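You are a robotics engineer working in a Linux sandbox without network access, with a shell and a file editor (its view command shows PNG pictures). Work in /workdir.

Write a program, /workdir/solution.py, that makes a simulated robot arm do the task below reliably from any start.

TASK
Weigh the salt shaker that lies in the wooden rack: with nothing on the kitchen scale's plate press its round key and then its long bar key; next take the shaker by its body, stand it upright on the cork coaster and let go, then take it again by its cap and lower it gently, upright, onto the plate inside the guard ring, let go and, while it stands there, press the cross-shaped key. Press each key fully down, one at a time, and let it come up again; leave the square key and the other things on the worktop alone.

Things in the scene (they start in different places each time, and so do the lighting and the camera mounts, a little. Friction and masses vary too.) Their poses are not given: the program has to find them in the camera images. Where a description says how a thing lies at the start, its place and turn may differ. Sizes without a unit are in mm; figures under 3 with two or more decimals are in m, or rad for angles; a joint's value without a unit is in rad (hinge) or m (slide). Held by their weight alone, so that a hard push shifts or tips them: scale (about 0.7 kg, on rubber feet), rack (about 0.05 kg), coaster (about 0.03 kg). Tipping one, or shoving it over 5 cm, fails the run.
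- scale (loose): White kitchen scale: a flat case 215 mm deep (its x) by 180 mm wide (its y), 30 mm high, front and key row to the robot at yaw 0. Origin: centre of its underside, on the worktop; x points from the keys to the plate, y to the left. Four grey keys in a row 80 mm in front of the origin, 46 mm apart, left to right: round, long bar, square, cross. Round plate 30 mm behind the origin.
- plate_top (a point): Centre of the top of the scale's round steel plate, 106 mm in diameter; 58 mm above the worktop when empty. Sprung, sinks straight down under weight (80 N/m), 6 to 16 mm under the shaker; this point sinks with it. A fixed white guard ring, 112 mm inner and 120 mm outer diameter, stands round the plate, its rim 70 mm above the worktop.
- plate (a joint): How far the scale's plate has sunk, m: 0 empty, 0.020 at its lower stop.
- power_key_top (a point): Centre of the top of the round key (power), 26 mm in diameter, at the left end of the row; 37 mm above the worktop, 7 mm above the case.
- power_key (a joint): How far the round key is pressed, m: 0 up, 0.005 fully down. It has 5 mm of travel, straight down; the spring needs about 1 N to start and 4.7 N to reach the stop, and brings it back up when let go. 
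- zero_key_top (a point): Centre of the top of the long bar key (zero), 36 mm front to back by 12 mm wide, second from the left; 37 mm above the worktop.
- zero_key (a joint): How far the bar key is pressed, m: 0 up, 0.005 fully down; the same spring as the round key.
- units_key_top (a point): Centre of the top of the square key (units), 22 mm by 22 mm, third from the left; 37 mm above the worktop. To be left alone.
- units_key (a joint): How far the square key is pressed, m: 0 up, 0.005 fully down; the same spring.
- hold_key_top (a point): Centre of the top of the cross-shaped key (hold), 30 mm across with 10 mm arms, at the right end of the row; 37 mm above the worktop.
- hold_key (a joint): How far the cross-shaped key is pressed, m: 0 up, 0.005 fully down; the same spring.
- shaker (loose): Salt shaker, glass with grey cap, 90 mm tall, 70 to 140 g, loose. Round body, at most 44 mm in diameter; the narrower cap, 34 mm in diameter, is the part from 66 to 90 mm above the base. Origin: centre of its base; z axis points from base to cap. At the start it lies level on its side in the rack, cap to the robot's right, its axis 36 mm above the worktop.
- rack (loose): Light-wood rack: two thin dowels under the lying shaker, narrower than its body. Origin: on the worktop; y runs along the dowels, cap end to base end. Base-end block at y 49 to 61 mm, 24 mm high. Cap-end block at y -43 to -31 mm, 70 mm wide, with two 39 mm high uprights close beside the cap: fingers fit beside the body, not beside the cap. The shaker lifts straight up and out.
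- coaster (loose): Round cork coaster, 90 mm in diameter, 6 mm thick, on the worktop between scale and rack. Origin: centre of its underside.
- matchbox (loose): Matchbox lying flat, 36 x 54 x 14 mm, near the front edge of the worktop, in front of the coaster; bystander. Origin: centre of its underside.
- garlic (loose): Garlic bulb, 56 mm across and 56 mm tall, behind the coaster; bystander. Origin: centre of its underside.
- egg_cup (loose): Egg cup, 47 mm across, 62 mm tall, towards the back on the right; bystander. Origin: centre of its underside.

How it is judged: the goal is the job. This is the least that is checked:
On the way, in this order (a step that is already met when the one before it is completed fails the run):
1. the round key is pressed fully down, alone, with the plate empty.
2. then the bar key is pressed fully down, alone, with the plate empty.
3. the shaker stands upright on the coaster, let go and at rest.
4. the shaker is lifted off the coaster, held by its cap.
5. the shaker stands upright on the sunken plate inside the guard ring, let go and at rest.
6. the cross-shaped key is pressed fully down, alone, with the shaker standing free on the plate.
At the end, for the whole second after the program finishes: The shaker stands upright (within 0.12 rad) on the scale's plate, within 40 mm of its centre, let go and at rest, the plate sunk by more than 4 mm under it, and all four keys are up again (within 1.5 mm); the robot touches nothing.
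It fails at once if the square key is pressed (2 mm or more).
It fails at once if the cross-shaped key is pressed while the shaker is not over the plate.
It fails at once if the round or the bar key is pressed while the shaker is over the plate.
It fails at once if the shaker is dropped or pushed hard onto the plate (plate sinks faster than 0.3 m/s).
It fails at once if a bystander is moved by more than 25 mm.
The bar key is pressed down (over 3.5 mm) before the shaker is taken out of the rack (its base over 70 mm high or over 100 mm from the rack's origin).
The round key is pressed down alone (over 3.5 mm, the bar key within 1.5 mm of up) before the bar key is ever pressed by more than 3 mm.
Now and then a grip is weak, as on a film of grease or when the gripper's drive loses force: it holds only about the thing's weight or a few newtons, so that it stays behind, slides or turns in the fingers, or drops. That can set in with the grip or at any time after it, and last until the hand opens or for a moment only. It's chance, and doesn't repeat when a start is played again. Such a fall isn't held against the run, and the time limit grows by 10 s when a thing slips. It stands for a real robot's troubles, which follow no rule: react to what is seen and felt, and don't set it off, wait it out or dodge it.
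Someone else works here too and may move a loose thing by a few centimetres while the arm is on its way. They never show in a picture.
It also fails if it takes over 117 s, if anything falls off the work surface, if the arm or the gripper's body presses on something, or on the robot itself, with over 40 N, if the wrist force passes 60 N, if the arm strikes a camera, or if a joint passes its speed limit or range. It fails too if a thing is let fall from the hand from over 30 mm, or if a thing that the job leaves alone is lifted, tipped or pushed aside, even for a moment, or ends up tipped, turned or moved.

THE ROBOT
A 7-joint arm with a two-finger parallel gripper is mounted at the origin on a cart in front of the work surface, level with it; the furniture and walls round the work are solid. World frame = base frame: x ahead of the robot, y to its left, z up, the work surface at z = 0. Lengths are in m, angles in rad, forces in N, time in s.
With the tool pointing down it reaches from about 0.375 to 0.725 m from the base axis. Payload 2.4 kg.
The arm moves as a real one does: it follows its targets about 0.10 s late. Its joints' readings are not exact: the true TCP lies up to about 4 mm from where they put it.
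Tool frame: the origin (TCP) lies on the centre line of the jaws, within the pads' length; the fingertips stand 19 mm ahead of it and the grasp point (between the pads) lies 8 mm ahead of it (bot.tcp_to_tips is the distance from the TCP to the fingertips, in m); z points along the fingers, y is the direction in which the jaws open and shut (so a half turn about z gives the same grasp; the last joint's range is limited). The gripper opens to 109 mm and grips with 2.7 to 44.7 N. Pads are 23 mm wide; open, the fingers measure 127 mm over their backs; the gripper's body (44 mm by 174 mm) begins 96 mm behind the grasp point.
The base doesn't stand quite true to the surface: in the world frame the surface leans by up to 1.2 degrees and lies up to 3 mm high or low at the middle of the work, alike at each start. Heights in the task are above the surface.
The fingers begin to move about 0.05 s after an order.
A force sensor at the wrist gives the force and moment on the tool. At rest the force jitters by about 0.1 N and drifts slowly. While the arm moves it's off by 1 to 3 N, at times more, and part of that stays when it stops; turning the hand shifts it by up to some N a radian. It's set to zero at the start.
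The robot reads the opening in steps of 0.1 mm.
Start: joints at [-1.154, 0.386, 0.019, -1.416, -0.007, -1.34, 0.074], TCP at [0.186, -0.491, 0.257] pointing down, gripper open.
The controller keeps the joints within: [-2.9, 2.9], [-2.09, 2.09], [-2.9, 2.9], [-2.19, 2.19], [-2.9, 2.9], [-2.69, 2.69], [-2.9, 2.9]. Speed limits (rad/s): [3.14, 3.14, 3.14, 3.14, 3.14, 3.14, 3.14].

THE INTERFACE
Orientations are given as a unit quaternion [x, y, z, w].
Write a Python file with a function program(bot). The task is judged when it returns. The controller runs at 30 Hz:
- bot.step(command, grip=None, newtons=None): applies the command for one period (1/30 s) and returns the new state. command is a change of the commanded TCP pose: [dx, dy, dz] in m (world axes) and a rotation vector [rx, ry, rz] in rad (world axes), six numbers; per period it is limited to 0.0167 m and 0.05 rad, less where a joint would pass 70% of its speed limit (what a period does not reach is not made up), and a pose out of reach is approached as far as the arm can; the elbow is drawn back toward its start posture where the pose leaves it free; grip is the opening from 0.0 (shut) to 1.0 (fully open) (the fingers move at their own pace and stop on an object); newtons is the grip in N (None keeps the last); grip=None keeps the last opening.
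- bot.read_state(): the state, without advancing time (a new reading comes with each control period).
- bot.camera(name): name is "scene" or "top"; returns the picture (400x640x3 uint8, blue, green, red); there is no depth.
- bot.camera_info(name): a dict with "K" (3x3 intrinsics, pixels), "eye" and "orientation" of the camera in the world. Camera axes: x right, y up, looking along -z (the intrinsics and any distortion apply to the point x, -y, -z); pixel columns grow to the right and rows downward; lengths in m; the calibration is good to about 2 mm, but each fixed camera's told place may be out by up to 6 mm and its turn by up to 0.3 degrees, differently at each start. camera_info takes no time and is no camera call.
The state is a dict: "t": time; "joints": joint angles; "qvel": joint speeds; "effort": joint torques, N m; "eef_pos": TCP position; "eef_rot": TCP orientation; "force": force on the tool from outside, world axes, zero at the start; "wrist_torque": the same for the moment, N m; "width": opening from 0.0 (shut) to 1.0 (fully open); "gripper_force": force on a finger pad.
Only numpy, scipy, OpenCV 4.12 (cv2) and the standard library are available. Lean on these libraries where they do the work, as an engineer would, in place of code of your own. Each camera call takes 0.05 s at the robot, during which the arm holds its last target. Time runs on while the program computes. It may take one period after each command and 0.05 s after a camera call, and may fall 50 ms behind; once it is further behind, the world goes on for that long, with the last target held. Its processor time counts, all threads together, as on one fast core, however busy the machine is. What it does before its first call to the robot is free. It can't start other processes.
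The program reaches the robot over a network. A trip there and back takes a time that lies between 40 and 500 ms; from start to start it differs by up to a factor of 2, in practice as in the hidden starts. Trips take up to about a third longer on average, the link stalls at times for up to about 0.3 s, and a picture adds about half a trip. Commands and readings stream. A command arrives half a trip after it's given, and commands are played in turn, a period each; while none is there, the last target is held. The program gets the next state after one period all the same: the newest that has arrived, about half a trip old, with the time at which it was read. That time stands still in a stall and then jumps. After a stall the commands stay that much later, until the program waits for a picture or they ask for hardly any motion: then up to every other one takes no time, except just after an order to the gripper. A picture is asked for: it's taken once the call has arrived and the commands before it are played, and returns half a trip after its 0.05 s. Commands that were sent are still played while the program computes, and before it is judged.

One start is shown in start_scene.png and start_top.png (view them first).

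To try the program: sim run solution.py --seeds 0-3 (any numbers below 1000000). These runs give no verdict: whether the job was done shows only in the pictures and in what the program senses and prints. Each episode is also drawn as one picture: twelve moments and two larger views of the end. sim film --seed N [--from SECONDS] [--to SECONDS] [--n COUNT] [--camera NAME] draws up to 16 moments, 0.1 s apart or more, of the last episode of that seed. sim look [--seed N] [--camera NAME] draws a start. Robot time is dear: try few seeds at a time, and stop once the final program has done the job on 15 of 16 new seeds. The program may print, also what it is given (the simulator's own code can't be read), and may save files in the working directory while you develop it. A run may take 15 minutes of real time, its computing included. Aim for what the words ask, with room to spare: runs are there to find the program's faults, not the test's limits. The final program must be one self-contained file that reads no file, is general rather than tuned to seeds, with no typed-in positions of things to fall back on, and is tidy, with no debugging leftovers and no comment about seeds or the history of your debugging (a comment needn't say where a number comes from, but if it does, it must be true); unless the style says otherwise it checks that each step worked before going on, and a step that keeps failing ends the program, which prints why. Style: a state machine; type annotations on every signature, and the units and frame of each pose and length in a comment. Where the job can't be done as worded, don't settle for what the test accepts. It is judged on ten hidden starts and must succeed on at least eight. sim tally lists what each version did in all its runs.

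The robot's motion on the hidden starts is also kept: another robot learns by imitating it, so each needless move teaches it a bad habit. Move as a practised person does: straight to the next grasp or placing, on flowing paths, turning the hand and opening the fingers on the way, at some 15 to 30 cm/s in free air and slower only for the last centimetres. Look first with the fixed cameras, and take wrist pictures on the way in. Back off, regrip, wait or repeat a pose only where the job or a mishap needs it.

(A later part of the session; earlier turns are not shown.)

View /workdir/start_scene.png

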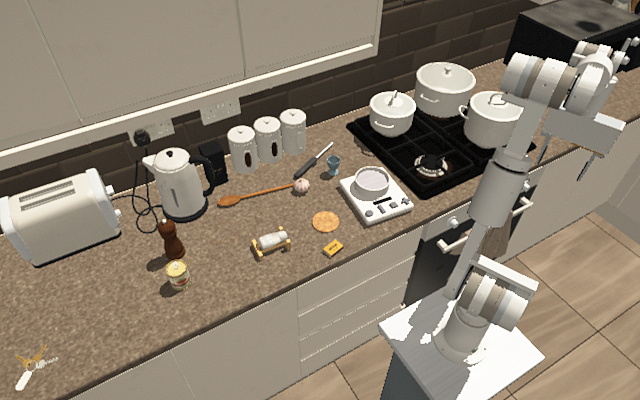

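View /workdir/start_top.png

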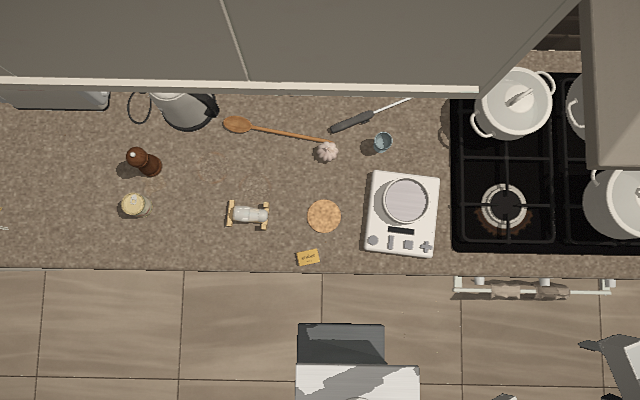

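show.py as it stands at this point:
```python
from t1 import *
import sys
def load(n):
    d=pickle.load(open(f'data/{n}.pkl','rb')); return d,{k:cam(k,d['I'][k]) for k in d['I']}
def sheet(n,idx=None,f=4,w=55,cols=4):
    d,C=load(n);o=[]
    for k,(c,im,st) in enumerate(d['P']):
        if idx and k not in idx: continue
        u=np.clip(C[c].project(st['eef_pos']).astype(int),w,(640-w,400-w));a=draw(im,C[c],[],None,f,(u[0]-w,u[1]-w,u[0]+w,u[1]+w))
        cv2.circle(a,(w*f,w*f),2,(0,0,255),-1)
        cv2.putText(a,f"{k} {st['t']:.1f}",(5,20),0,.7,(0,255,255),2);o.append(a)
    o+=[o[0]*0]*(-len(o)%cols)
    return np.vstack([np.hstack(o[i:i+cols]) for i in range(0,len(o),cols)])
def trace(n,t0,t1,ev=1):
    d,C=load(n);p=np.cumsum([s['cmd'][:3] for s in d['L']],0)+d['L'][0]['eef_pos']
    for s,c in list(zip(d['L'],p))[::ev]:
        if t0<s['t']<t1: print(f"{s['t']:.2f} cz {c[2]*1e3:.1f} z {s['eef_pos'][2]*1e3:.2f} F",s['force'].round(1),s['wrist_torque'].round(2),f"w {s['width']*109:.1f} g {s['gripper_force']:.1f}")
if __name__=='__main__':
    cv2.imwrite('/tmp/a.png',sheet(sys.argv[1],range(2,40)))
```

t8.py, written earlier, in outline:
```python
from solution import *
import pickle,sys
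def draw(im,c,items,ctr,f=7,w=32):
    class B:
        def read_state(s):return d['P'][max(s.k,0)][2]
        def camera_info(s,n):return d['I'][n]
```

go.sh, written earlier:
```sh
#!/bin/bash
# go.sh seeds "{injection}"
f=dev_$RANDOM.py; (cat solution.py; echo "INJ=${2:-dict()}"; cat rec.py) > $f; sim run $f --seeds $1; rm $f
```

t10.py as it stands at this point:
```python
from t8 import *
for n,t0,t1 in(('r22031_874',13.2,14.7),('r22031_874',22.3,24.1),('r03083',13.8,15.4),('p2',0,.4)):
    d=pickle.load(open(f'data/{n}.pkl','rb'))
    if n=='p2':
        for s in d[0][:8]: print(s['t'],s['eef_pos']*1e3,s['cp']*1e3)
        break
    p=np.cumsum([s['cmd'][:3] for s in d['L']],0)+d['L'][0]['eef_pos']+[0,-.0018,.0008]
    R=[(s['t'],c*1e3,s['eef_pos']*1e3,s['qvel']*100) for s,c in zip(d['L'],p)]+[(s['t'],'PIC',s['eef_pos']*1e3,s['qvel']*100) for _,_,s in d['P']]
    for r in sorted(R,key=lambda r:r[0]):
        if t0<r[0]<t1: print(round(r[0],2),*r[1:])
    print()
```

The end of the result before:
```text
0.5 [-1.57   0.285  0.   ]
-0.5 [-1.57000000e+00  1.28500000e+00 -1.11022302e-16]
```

```bash
cd /workdir; ./go.sh 13 "dict(turn=0.5)" > /tmp/o1 & ./go.sh 14 "dict(drop=(2,1.45))" >/tmp/o2 & ./go.sh 15 "dict(drop=(1,0.1))" > /tmp/o3 & ./go.sh 16 "dict(drop=(2,0.15))" > /tmp/o4;wait; cat /tmp/o[1234] | grep -v -e survey -e press_round -e press_bar
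```

```text
seed 13: stopped at 27.39 s: the arm or the gripper's body pressed on something with over 40 N (arm wrist1 on worktop_c0) (27.39 s, 0.21 s of it while the program computed)
  peaks (forces smoothed over 0.04 s; joint_speed as a share of its limit): {'wrist_N': 23.31, 'joint_speed': 0.43}; upsets: ['scale was moved 32 mm at 2.7 s']
  printed:
    [10.5 take_by_body] w41.1 shaker1 m0.99 s0.06 d[-36,24,1] r0.40 | shaker2 m1.00 s0.83 d[-1,0,0] r0.03
    [15.8 stand_on_coaster] w41.0 hand1 m0.92 s0.95 d[1,1,0] r0.00 | coaster1 m0.85 s0.65 d[0,0,0] r0.00 | shaker1 m1.00 s0.48 d[0,-6,0] r0.48
    18.3 s: the shaker seems to have turned in the fingers
    [18.3 inspect_grip] w41.0 shaker2 m0.75 s1.00 d[0,19,6] r1.21
    [21.1 stand_on_coaster] w41.0 coaster1 m0.95 s0.58 d[0,0,0] r0.00 | shaker1 m0.74 s0.69 d[0,-1,0] r0.14
    22.5 s: the shaker seems to have turned in the fingers
    [22.5 inspect_grip] w41.0 shaker2 m0.66 s1.27 d[0,5,0] r0.09
    [24.4 lay_on_coaster] w41.0 
    data/r04695_627.pkl
seed 13 drawn, picture: /workdir/pics/film_21_13.png
1 run
seed 14: ran (53.58 s, 1.51 s of it while the program computed)
  peaks (forces smoothed over 0.04 s; joint_speed as a share of its limit): {'wrist_N': 15.51, 'joint_speed': 0.31}
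  printed:
    [9.1 take_by_body] w41.5 hand1 m0.90 s0.94 d[-2,7,0] r0.00 | shaker1 m0.98 s1.00 d[0,0,0] r0.01
    [13.7 stand_on_coaster] w45.5 coaster1 m0.96 s0.67 d[0,0,0] r0.00 | shaker1 m1.00 s0.48 d[0,-4,0] r0.04 | desc True at[532.9, 118.9, 50.1] dz-1.0 F4.1 n49
    [18.9 take_by_cap] w32.3 sure1 m0.98 s0.58 d[0,-1,0] r0.00
    [21.3 set_on_plate] w0.5 scale1 m0.84 s1.00 d[1,0,0] r0.00
    23.8 s, SET_ON_PLATE: the shaker slipped out of the fingers
    [23.8 find_shaker] w0.5 onscale2 m0.78 s2.00 d[28,50,0] r0.00 | onscale2 m0.82 s2.00 d[1,6,9] r0.00 | onscale2 m0.79 s2.00 d[60,40,0] r2.47 | onscale2 m0.84 s2.00 d[3,-2,11] r0.49 | onscale2 m0.85 s2.00 d[-1,0,0] r0.06 | onscale2 m0.81 s2.00 d[15,-16,-8] r0.49 | onscale2 m0.80 s2.00 d[1,-3,-3] r0.04
    [28.5 take_by_body] w17.1 desc False at[614.7, -66.9, 62.5] dz-13.3 F0.4 n95
    37.4 s, TAKE_BY_BODY: the fingers closed to 17 mm
    [37.4 find_shaker] w6.4 sure2 m0.71 s1.31 d[22,27,0] r0.42 | scale2 m0.11 s2.00 d[-22,-46,0] r0.03
    43.0 s, FIND_SHAKER: the scale is not where it was (match 0.11, 2.00 in view)
    [43.0 find_shaker] w6.3 sure2 m0.15 s2.00 d[-11,11,0] r0.30 | scale2 m0.11 s2.00 d[-23,-45,0] r0.04
    46.1 s, FIND_SHAKER: the scale is not where it was (match 0.11, 2.00 in view)
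    [46.1 find_shaker] w6.3 sure2 m0.14 s2.00 d[-11,10,0] r0.33 | scale2 m0.11 s2.00 d[-24,-45,0] r0.04
    49.0 s, FIND_SHAKER: the scale is not where it was (match 0.11, 2.00 in view)
    [49.0 find_shaker] w6.3 sure2 m0.15 s2.00 d[-11,10,0] r0.33 | scale2 m0.11 s2.00 d[-24,-46,0] r0.04
    52.0 s, FIND_SHAKER: the scale is not where it was (match 0.11, 2.00 in view)
    Giving up: FIND_SHAKER failed 4 times.
    data/r63813_1109.pkl
seed 14 drawn, picture: /workdir/pics/film_18_14.png
1 run
seed 15: stopped at 24.04 s: the arm or the gripper's body pressed on something with over 40 N (gripper body/arm wrist3 on rack_c3) (24.04 s, 0.21 s of it while the program computed)
  peaks (forces smoothed over 0.04 s; joint_speed as a share of its limit): {'wrist_N': 40.79, 'joint_speed': 0.45}
  printed:
    [8.5 take_by_body] w41.2 hand1 m0.92 s0.92 d[-5,1,0] r0.00 | shaker1 m0.89 s1.00 d[0,-1,0] r0.01
    [13.1 stand_on_coaster] w38.0 coaster1 m0.86 s0.65 d[1,0,0] r0.00 | shaker1 m1.00 s0.56 d[0,-12,0] r0.02
    16.0 s: the shaker seems to have turned in the fingers
    [16.0 inspect_grip] w38.0 shaker2 m0.53 s1.31 d[0,26,9] r1.21
    [18.6 stand_on_coaster] w38.0 coaster1 m0.88 s0.62 d[0,0,0] r0.00 | shaker1 m0.65 s0.81 d[0,2,0] r0.02
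    19.8 s: the shaker seems to have turned in the fingers
    [19.8 inspect_grip] w38.0 shaker2 m0.79 s1.00 d[0,-21,-41] r0.99
    [21.5 lay_on_coaster] w38.0 
    data/r01359_575.pkl
seed 15 drawn, picture: /workdir/pics/film_20_15.png
1 run
seed 16: ran (44.97 s, 0.31 s of it while the program computed)
  peaks (forces smoothed over 0.04 s; joint_speed as a share of its limit): {'wrist_N': 11.97, 'joint_speed': 0.29}; upsets: ['scale was moved 20 mm at 2.8 s']
  printed:
    [10.2 take_by_body] w41.2 hand1 m0.90 s0.94 d[-4,3,0] r0.00 | shaker1 m0.97 s0.94 d[0,0,0] r0.01
    [14.8 stand_on_coaster] w46.0 coaster1 m0.93 s0.67 d[0,0,0] r0.00 | shaker1 m1.00 s0.50 d[0,-4,0] r0.04 | desc True at[551.3, 128.9, 52.1] dz0.3 F3.7 n44
    [19.7 take_by_cap] w32.2 sure1 m0.97 s0.58 d[1,-2,0] r0.00
    [22.1 set_on_plate] w2.6 
    23.0 s, SET_ON_PLATE: the shaker slipped out of the fingers
    [23.0 find_shaker] w0.5 sure2 m0.96 s1.00 d[-1,0,0] r0.00
    [24.4 take_by_cap] w32.2 sure1 m0.98 s0.81 d[1,-1,0] r0.00 | desc False at[550.7, 124.4, 95.8] dz-1.5 F-0.1 n49
    [27.9 set_on_plate] w1.7 
    28.8 s, SET_ON_PLATE: the shaker slipped out of the fingers
    [28.8 find_shaker] w0.5 sure2 m0.97 s1.00 d[-2,-1,0] r0.00
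    [30.3 take_by_cap] w31.7 sure1 m0.97 s0.79 d[0,1,0] r0.00 | desc False at[549.1, 123.5, 96.0] dz-1.3 F0.0 n47
    [33.6 set_on_plate] w35.8 scale1 m0.90 s1.00 d[2,-1,0] r0.00 | desc False at[653.0, -119.9, 132.4] dz-9.5 F1.1 n54
    [38.4 press_cross_key] w0.5 scale1 m0.90 s0.98 d[-1,1,0] r0.01 | onscale1 m0.95 s1.00 d[-4,2,0] r0.00 | desc True at[537.5, -178.6, 47.3] dz-7.9 F7.2 n58
    [42.2 check_result] w0.5 scale1 m0.89 s0.97 d[1,-1,0] r0.00 | onscale1 m0.95 s1.00 d[-4,3,0] r0.00
    Done after 43.4 s: the shaker stands on the plate, the cross key was pressed.
    data/r43665_1075.pkl
seed 16 drawn, picture: /workdir/pics/film_19_16.png
1 run
```

```bash
cd /workdir; python3 - <<'E'
from show import *
for n in('r04695_627','r01359_575','r63813_1109'): print([(i,c,round(s['t'],1)) for i,(c,_,s) in enumerate(load(n)[0]['P'])])
d,C=load('r63813_1109')
cv2.imwrite('/tmp/a.png',np.vstack([sheet('r04695_627',range(7,11),6,37),sheet('r01359_575',range(5,9),6,37)]))
o=[]
for k in(10,11,14,15):
    c,im,st=d['P'][k];u=C[c].project(np.array([.55,-.08,.05])).astype(int);o.append(draw(im,C[c],[],None,4,(u[0]-55,u[1]-55,u[0]+56,u[1]+56)))
cv2.imwrite('/tmp/a.png',np.vstack([cv2.imread('/tmp/a.png'),np.hstack(o)]))
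trace('r63813_1109',22.4,24,2);trace('r01359_575',13,14.3,2)
E
```

View /tmp/a.png

View /workdir/pics/film_18_14.png

```text
[(0, 'top', 0.3), (1, 'scene', 0.7), (2, 'scene', 3.9), (3, 'scene', 4.9), (4, 'scene', 8.5), (5, 'top', 13.5), (6, 'scene', 14.0), (7, 'top', 18.3), (8, 'top', 20.6), (9, 'scene', 21.1), (10, 'top', 22.5), (11, 'top', 24.0), (12, 'scene', 24.4)]
[(0, 'top', 0.3), (1, 'scene', 0.7), (2, 'scene', 3.6), (3, 'scene', 6.9), (4, 'top', 11.4), (5, 'top', 16.0), (6, 'top', 18.3), (7, 'scene', 18.6), (8, 'top', 19.8), (9, 'top', 21.1), (10, 'scene', 21.5)]
[(0, 'top', 0.3), (1, 'scene', 0.8), (2, 'scene', 3.9), (3, 'scene', 7.3), (4, 'top', 12.1), (5, 'top', 16.7), (6, 'scene', 20.7), (7, 'scene', 23.6), (8, 'top', 24.9), (9, 'scene', 25.4), (10, 'top', 28.1), (11, 'scene', 28.5), (12, 'top', 32.8), (13, 'top', 39.0), (14, 'scene', 39.4), (15, 'top', 42.6), (16, 'scene', 43.0), (17, 'top', 44.1), (18, 'scene', 44.6), (19, 'top', 45.6), (20, 'scene', 46.1), (21, 'top', 47.2), (22, 'scene', 47.7), (23, 'top', 48.6), (24, 'scene', 49.0), (25, 'top', 50.2), (26, 'scene', 50.6), (27, 'top', 51.5), (28, 'scene', 52.0)]
22.47 cz 175.1 z 166.00 F [-0.6  1.6 -1.5] [ 0.1   0.02 -0.  ] w 32.1 g 25.0
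22.52 cz 174.8 z 171.13 F [ 0.4  1.2 -0.8] [0.12 0.03 0.  ] w 32.1 g 25.0
22.57 cz 174.6 z 173.83 F [ 0.3  1.5 -0.9] [0.09 0.03 0.01] w 32.1 g 25.0
22.67 cz 174.3 z 175.97 F [ 0.2  0.5 -1.6] [ 0.03  0.02 -0.  ] w 32.1 g 25.0
22.73 cz 174.1 z 177.18 F [ 0.6 -0.2 -1.7] [ 0.02  0.   -0.  ] w 32.1 g 25.0
22.80 cz 173.8 z 177.56 F [ 0.9  0.2 -1.7] [ 0.01 -0.01  0.01] w 32.1 g 25.0
22.86 cz 173.6 z 177.50 F [ 0.1  0.2 -1.9] [-0.03 -0.01  0.  ] w 32.1 g 25.0
22.91 cz 173.5 z 177.36 F [ 0.  -0.2 -1.8] [-0.    0.01 -0.  ] w 32.1 g 25.0
22.99 cz 173.4 z 177.08 F [ 0.6  0.9 -2. ] [ 0.   -0.    0.02] w 32.1 g 25.0
23.06 cz 173.4 z 176.84 F [-0.5  0.6 -1.9] [ 0.01 -0.   -0.  ] w 32.1 g 25.0
23.12 cz 173.3 z 176.59 F [-0.6  1.1 -1.1] [ 0.02 -0.01 -0.01] w 32.3 g 10.3
23.68 cz 172.3 z 174.87 F [ 0.2  0.1 -0.1] [-0.02 -0.   -0.  ] w 0.5 g 0.0
23.74 cz 171.8 z 174.73 F [ 0.1 -0.2 -0.2] [-0.01  0.    0.  ] w 0.5 g 0.0
23.79 cz 171.7 z 174.66 F [-0.2  0.1 -0.2] [-0.01  0.03 -0.  ] w 0.5 g 0.0
23.88 cz 171.7 z 174.59 F [-0.2 -0.3  0.5] [ 0.01 -0.   -0.  ] w 0.5 g 0.0
23.94 cz 171.7 z 174.54 F [-0.  -0.2 -0. ] [ 0.01 -0.01  0.  ] w 0.5 g 0.0
13.05 cz 38.9 z 40.30 F [ 0.1 -0.4  0.5] [-0.48  0.05  0.01] w 48.8 g 0.0
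13.12 cz 38.9 z 40.30 F [-0.  -0.5  0.9] [-0.45  0.07  0.02] w 41.2 g 24.9
13.19 cz 39.0 z 40.31 F [ 0.1 -0.4  0.8] [-0.44  0.05  0.02] w 41.1 g 24.8
13.25 cz 39.6 z 40.31 F [ 0.1 -0.3  0.7] [-0.43  0.05  0.02] w 41.1 g 24.8
13.32 cz 41.9 z 40.02 F [ 0.5 -0.3 -0.3] [-0.57  0.06 -0.01] w 40.1 g 24.5
13.38 cz 46.9 z 39.85 F [-0.1 -0.6 -1. ] [-0.63  0.09 -0.  ] w 40.0 g 24.5
13.46 cz 54.6 z 39.77 F [ 0.1 -0.4 -0.6] [-0.63  0.09  0.01] w 40.0 g 24.5
13.52 cz 64.0 z 39.83 F [ 0.1 -0.3 -0.5] [-0.63  0.09 -0.01] w 40.0 g 24.5
13.59 cz 73.9 z 40.17 F [ 0.2 -0.2  0. ] [-0.47  0.05 -0.  ] w 45.6 g 0.0
13.66 cz 83.1 z 42.07 F [ 0.1 -0.6 -0.5] [-0.49  0.06 -0.01] w 48.1 g 0.0
13.70 cz 90.5 z 44.97 F [ 0.  -1.2 -1. ] [-0.52  0.06 -0.01] w 45.7 g 0.0
13.77 cz 95.1 z 51.93 F [-0.3 -0.6 -2.5] [-0.74  0.13  0.05] w 38.2 g 24.9
13.85 cz 96.9 z 63.41 F [ 0.2 -0.2 -1.2] [-0.63  0.08  0.01] w 38.0 g 24.1
13.92 cz 97.0 z 73.27 F [-0.5  0.5 -0.4] [-0.62  0.09  0.01] w 38.0 g 24.1
13.97 cz 96.5 z 81.27 F [-0.4 -0.1 -0.9] [-0.57  0.07  0.01] w 38.0 g 24.1
14.04 cz 95.9 z 88.76 F [-0.2  0.9 -0.6] [-0.56  0.09  0.01] w 38.0 g 24.1
14.12 cz 95.4 z 93.96 F [ 0.7 -1.1 -1.1] [-0.65  0.05 -0.04] w 38.0 g 24.1
14.19 cz 94.8 z 96.31 F [-0.1 -0.2 -0.3] [-0.53  0.06  0.03] w 38.0 g 24.1
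14.25 cz 94.3 z 96.68 F [ 0.6 -1.2  0. ] [-0.5   0.05  0.01] w 38.0 g 24.1
```

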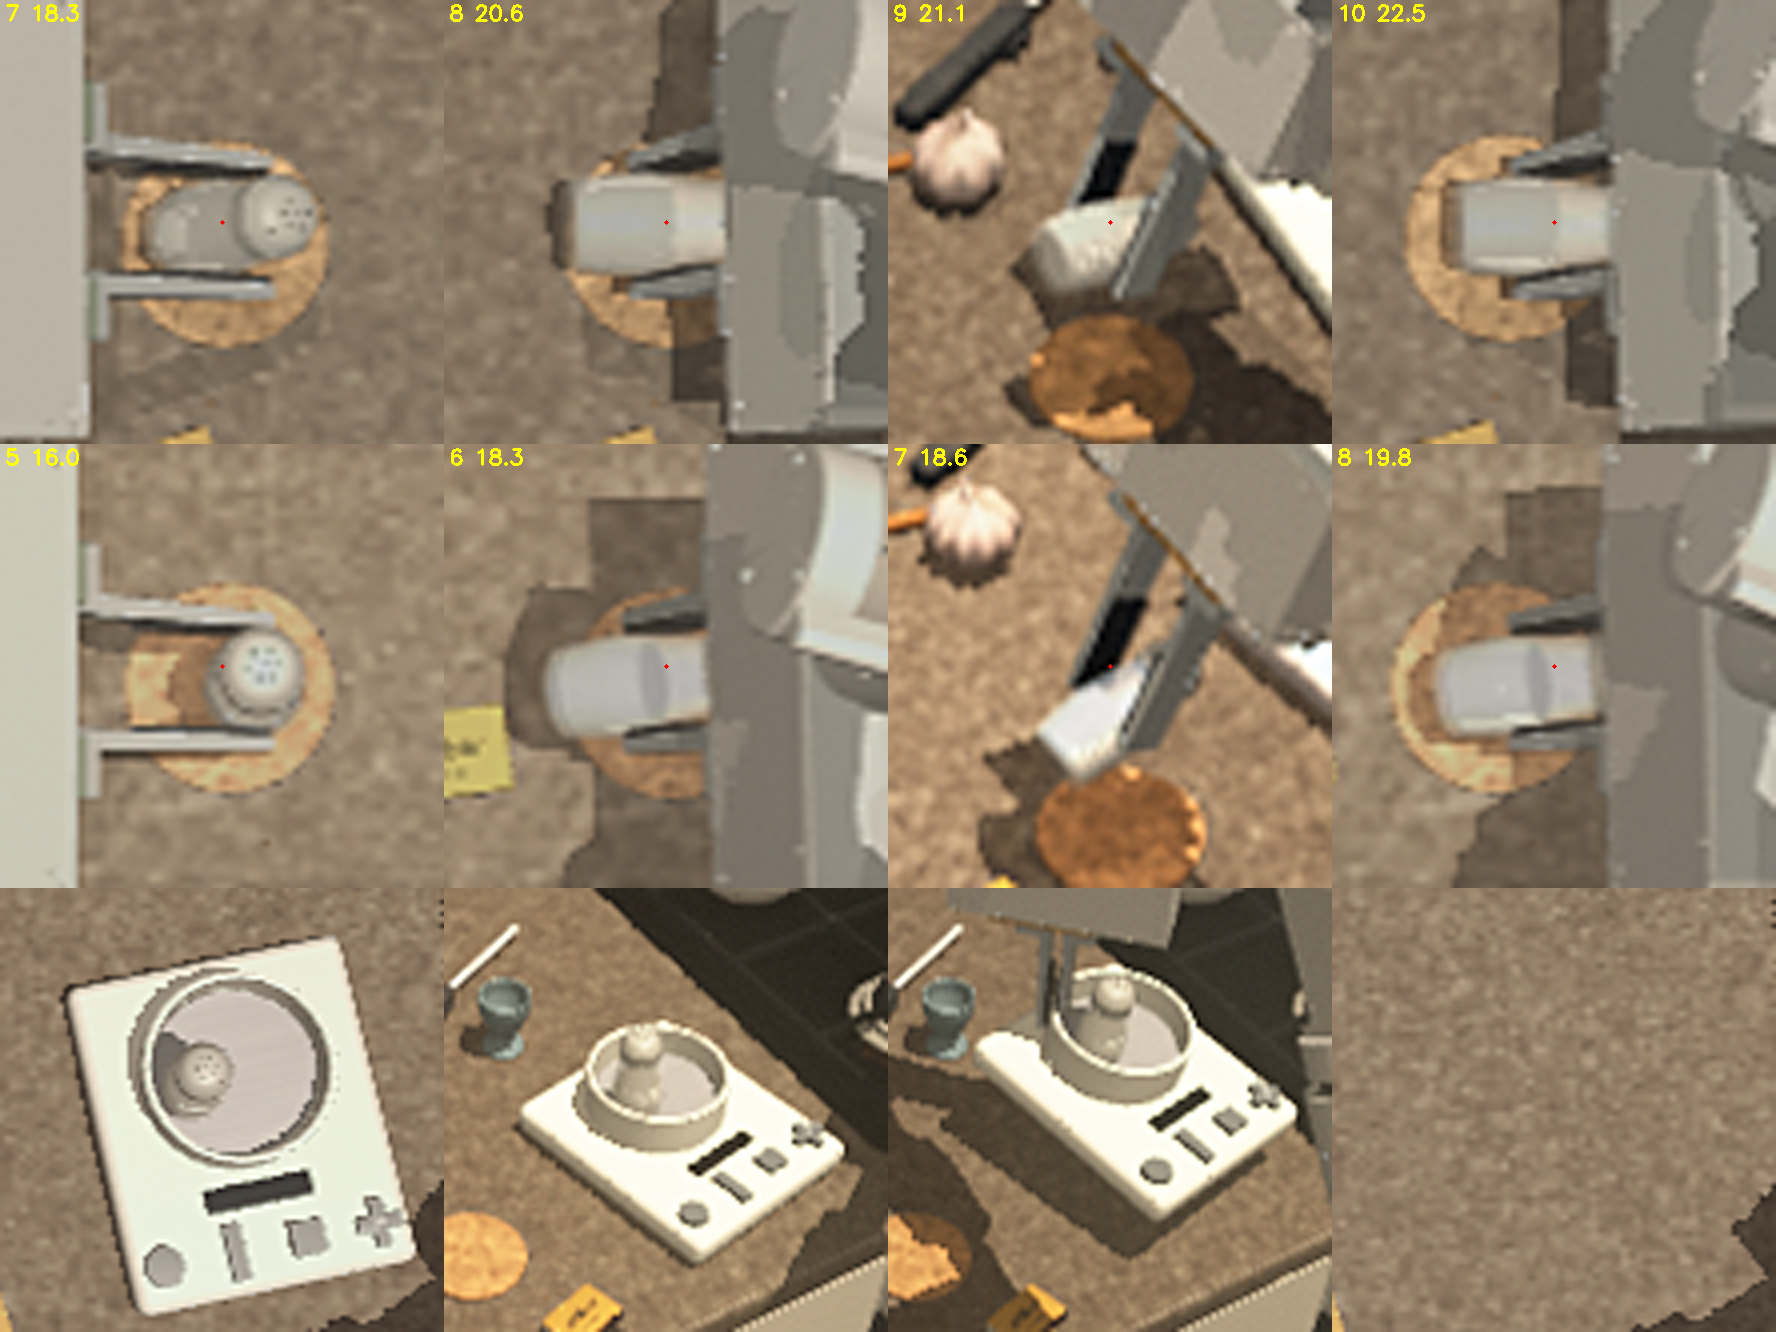

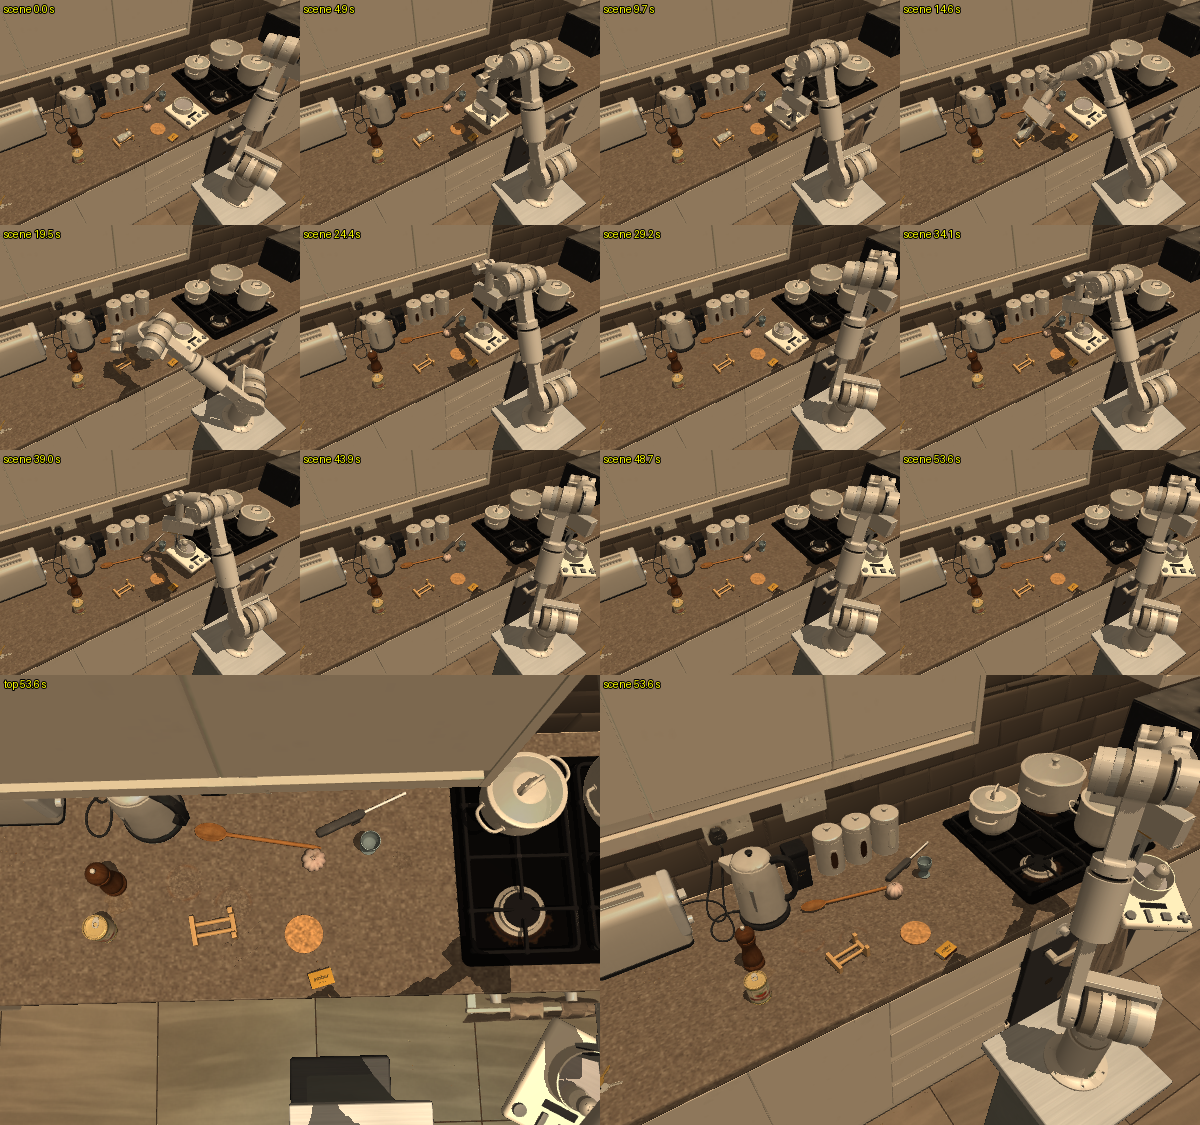

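```bash
cd /workdir; cat > t11.py <<'E'
from t8 import *
import copy,time
np.set_printoptions(precision=2)
out=[]
for n,ks in(('r63813_1109',(10,11)),('r03083',(19,20)),('r00437',(19,20)),('r95368_1153',None),('r75530_1890',None)):
    d=pickle.load(open(f'data/{n}.pkl','rb'))
    if ks is None:
        k=next(i for i,p in enumerate(d['P']) if i>2 and p[2]['eef_pos'][1]<-.38);ks=(k,k+1)
    class B:
        k=-1
        def read_state(s):return d['P'][max(s.k,0)][2]
        def camera_info(s,n):return d['I'][n]
        def camera(s,n):s.k+=1;return d['P'][s.k][1]
    j=Job(B());j.survey()
    R=[View(j.cameras[c],im,st) for c,im,st in d['P'][:2]];V=[View(j.cameras[d['P'][k][0]],*d['P'][k][1:]) for k in ks]
    D=[]
    for v,r in zip(V,R): x=copy.copy(v);x.colour=v.colour-r.colour;D.append(x)
    plate,floor=j.scale.at(PLATE_TOP),.047
    for nm,W,w in(('raw',V,4.),('diff',D,4.),('diff',D,2.)):
        m=replace(SHAKER_ON_SCALE,weights=(w,w,w))
        F=[j.fit_resting(m,W,j.on_worktop(mi,h),level_spans(*r),s) for mi,h,r in[(plate,floor,(.036,.036)),(plate,floor+.018,(.06,.06)),(j.scale.pos,.03,(.11,.11))] for s in(True,False)]
        print(n,nm,w,np.array([f.match for f in F]),(F[0].pose.pos-j.shaker_on_plate().pos)*1e3)
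E
python3 t11.py
cat > t12.py <<'E'
from t8 import *
for n,k in(('r04695_627',7),('r01359_575',5)):
    d=pickle.load(open(f'data/{n}.pkl','rb'));i=d['I']['top'];c=Camera(i['K'],Pose(i['eye'],Rotation.from_quat(i['orientation'])))
    _,im,st=d['P'][k];t=tool_pose(st);h=fit(Model(solid_outline(hand_boxes(st)),PALE,0,0),[View(c,im,st,False)],t,level_spans(.018,.018));c=c.moved(t.pos-h.pose.pos);v=View(c,im,st)
    e=Pose(t.at(UP*.004)+UP*.006,STANDING)
    for a in(-.7,-.5,-.3,0,.3,.5,.7):
        f=fit(SHAKER,[v],Pose(e.pos,turn(AHEAD,a)*e.rot),np.array([.024*LEFT]),step=.003);print(n,a,round(f.match,2),round(f.seen,2),(f.pose.pos-e.pos)*1e3)
    f=fit(SHAKER,[v],e,np.array([.024*LEFT]),1.5,AHEAD,step=.003);print((f.pose.rot*e.rot.inv()).as_rotvec(),f.match)
E
python3 t12.py
```

```text
r63813_1109 raw 4.0 [0.81 0.82 0.82 0.83 0.82 0.84] [-9.75 31.5   7.23]
r63813_1109 diff 4.0 [0.72 0.69 0.72 0.66 0.72 0.66] [-9.   30.75  1.23]
r63813_1109 diff 2.0 [0.58 0.57 0.57 0.58 0.59 0.58] [-9.   30.75  1.23]
r03083 raw 4.0 [0.9  0.75 0.71 0.74 0.76 0.82] [-2.25 -3.75 -3.78]
r03083 diff 4.0 [0.89 0.78 0.89 0.78 0.88 0.77] [-2.25 -3.75 -6.04]
r03083 diff 2.0 [0.73 0.71 0.73 0.68 0.74 0.71] [-2.25 -3.75 -6.04]
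r00437 raw 4.0 [0.91 0.86 0.91 0.88 0.87 0.87] [-15.75  17.25  11.58]
r00437 diff 4.0 [0.9  0.87 0.89 0.84 0.9  0.88] [-15.    16.5    4.07]
r00437 diff 2.0 [0.82 0.8  0.82 0.78 0.82 0.81] [-15.    16.5    4.82]
r95368_1153 raw 4.0 [0.61 0.63 0.64 0.66 0.79 0.76] [-63.   -18.   -12.51]
r95368_1153 diff 4.0 [0.09 0.19 0.22 0.22 0.5  0.57] [ 38.25 -54.75  16.43]
r95368_1153 diff 2.0 [0.05 0.09 0.12 0.12 0.4  0.47] [ 38.25 -54.75  16.43]
r75530_1890 raw 4.0 [0.56 0.71 0.68 0.78 0.87 0.87] [ 3.75 32.25 -9.32]
r75530_1890 diff 4.0 [0.21 0.34 0.29 0.58 0.52 0.88] [  3.75  31.5  -10.09]
r75530_1890 diff 2.0 [0.13 0.38 0.23 0.46 0.36 0.77] [ 3.75 30.75 -2.59]
r04695_627 -0.7 0.34 0.54 [ 0.  -5.3  0. ]
r04695_627 -0.5 0.89 0.46 [0.  0.8 0. ]
r04695_627 -0.3 0.62 0.54 [ 0.  -5.3  0. ]
r04695_627 0 0.58 0.58 [  0.  -14.2   0. ]
r04695_627 0.3 0.75 0.5 [ 0.  -7.5  0. ]
r04695_627 0.5 1.0 0.48 [ 0. -3.  0.]
r04695_627 0.7 0.32 0.42 [0.  0.8 0. ]
[0.5 0.  0. ] 0.9969715450121008
r01359_575 -0.7 0.6 0.35 [ 0.  11.2  0. ]
r01359_575 -0.5 0.62 0.38 [0. 6. 0.]
r01359_575 -0.3 0.42 0.46 [ 0.  -0.8  0. ]
r01359_575 0 0.99 0.54 [  0.  -10.5   0. ]
r01359_575 0.3 0.12 0.62 [  0.  -20.3   0. ]
r01359_575 0.5 0.64 0.42 [0.  0.8 0. ]
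r01359_575 0.7 0.28 0.4 [0.  4.5 0. ]
[0. 0. 0.] 0.9933428397545447
```

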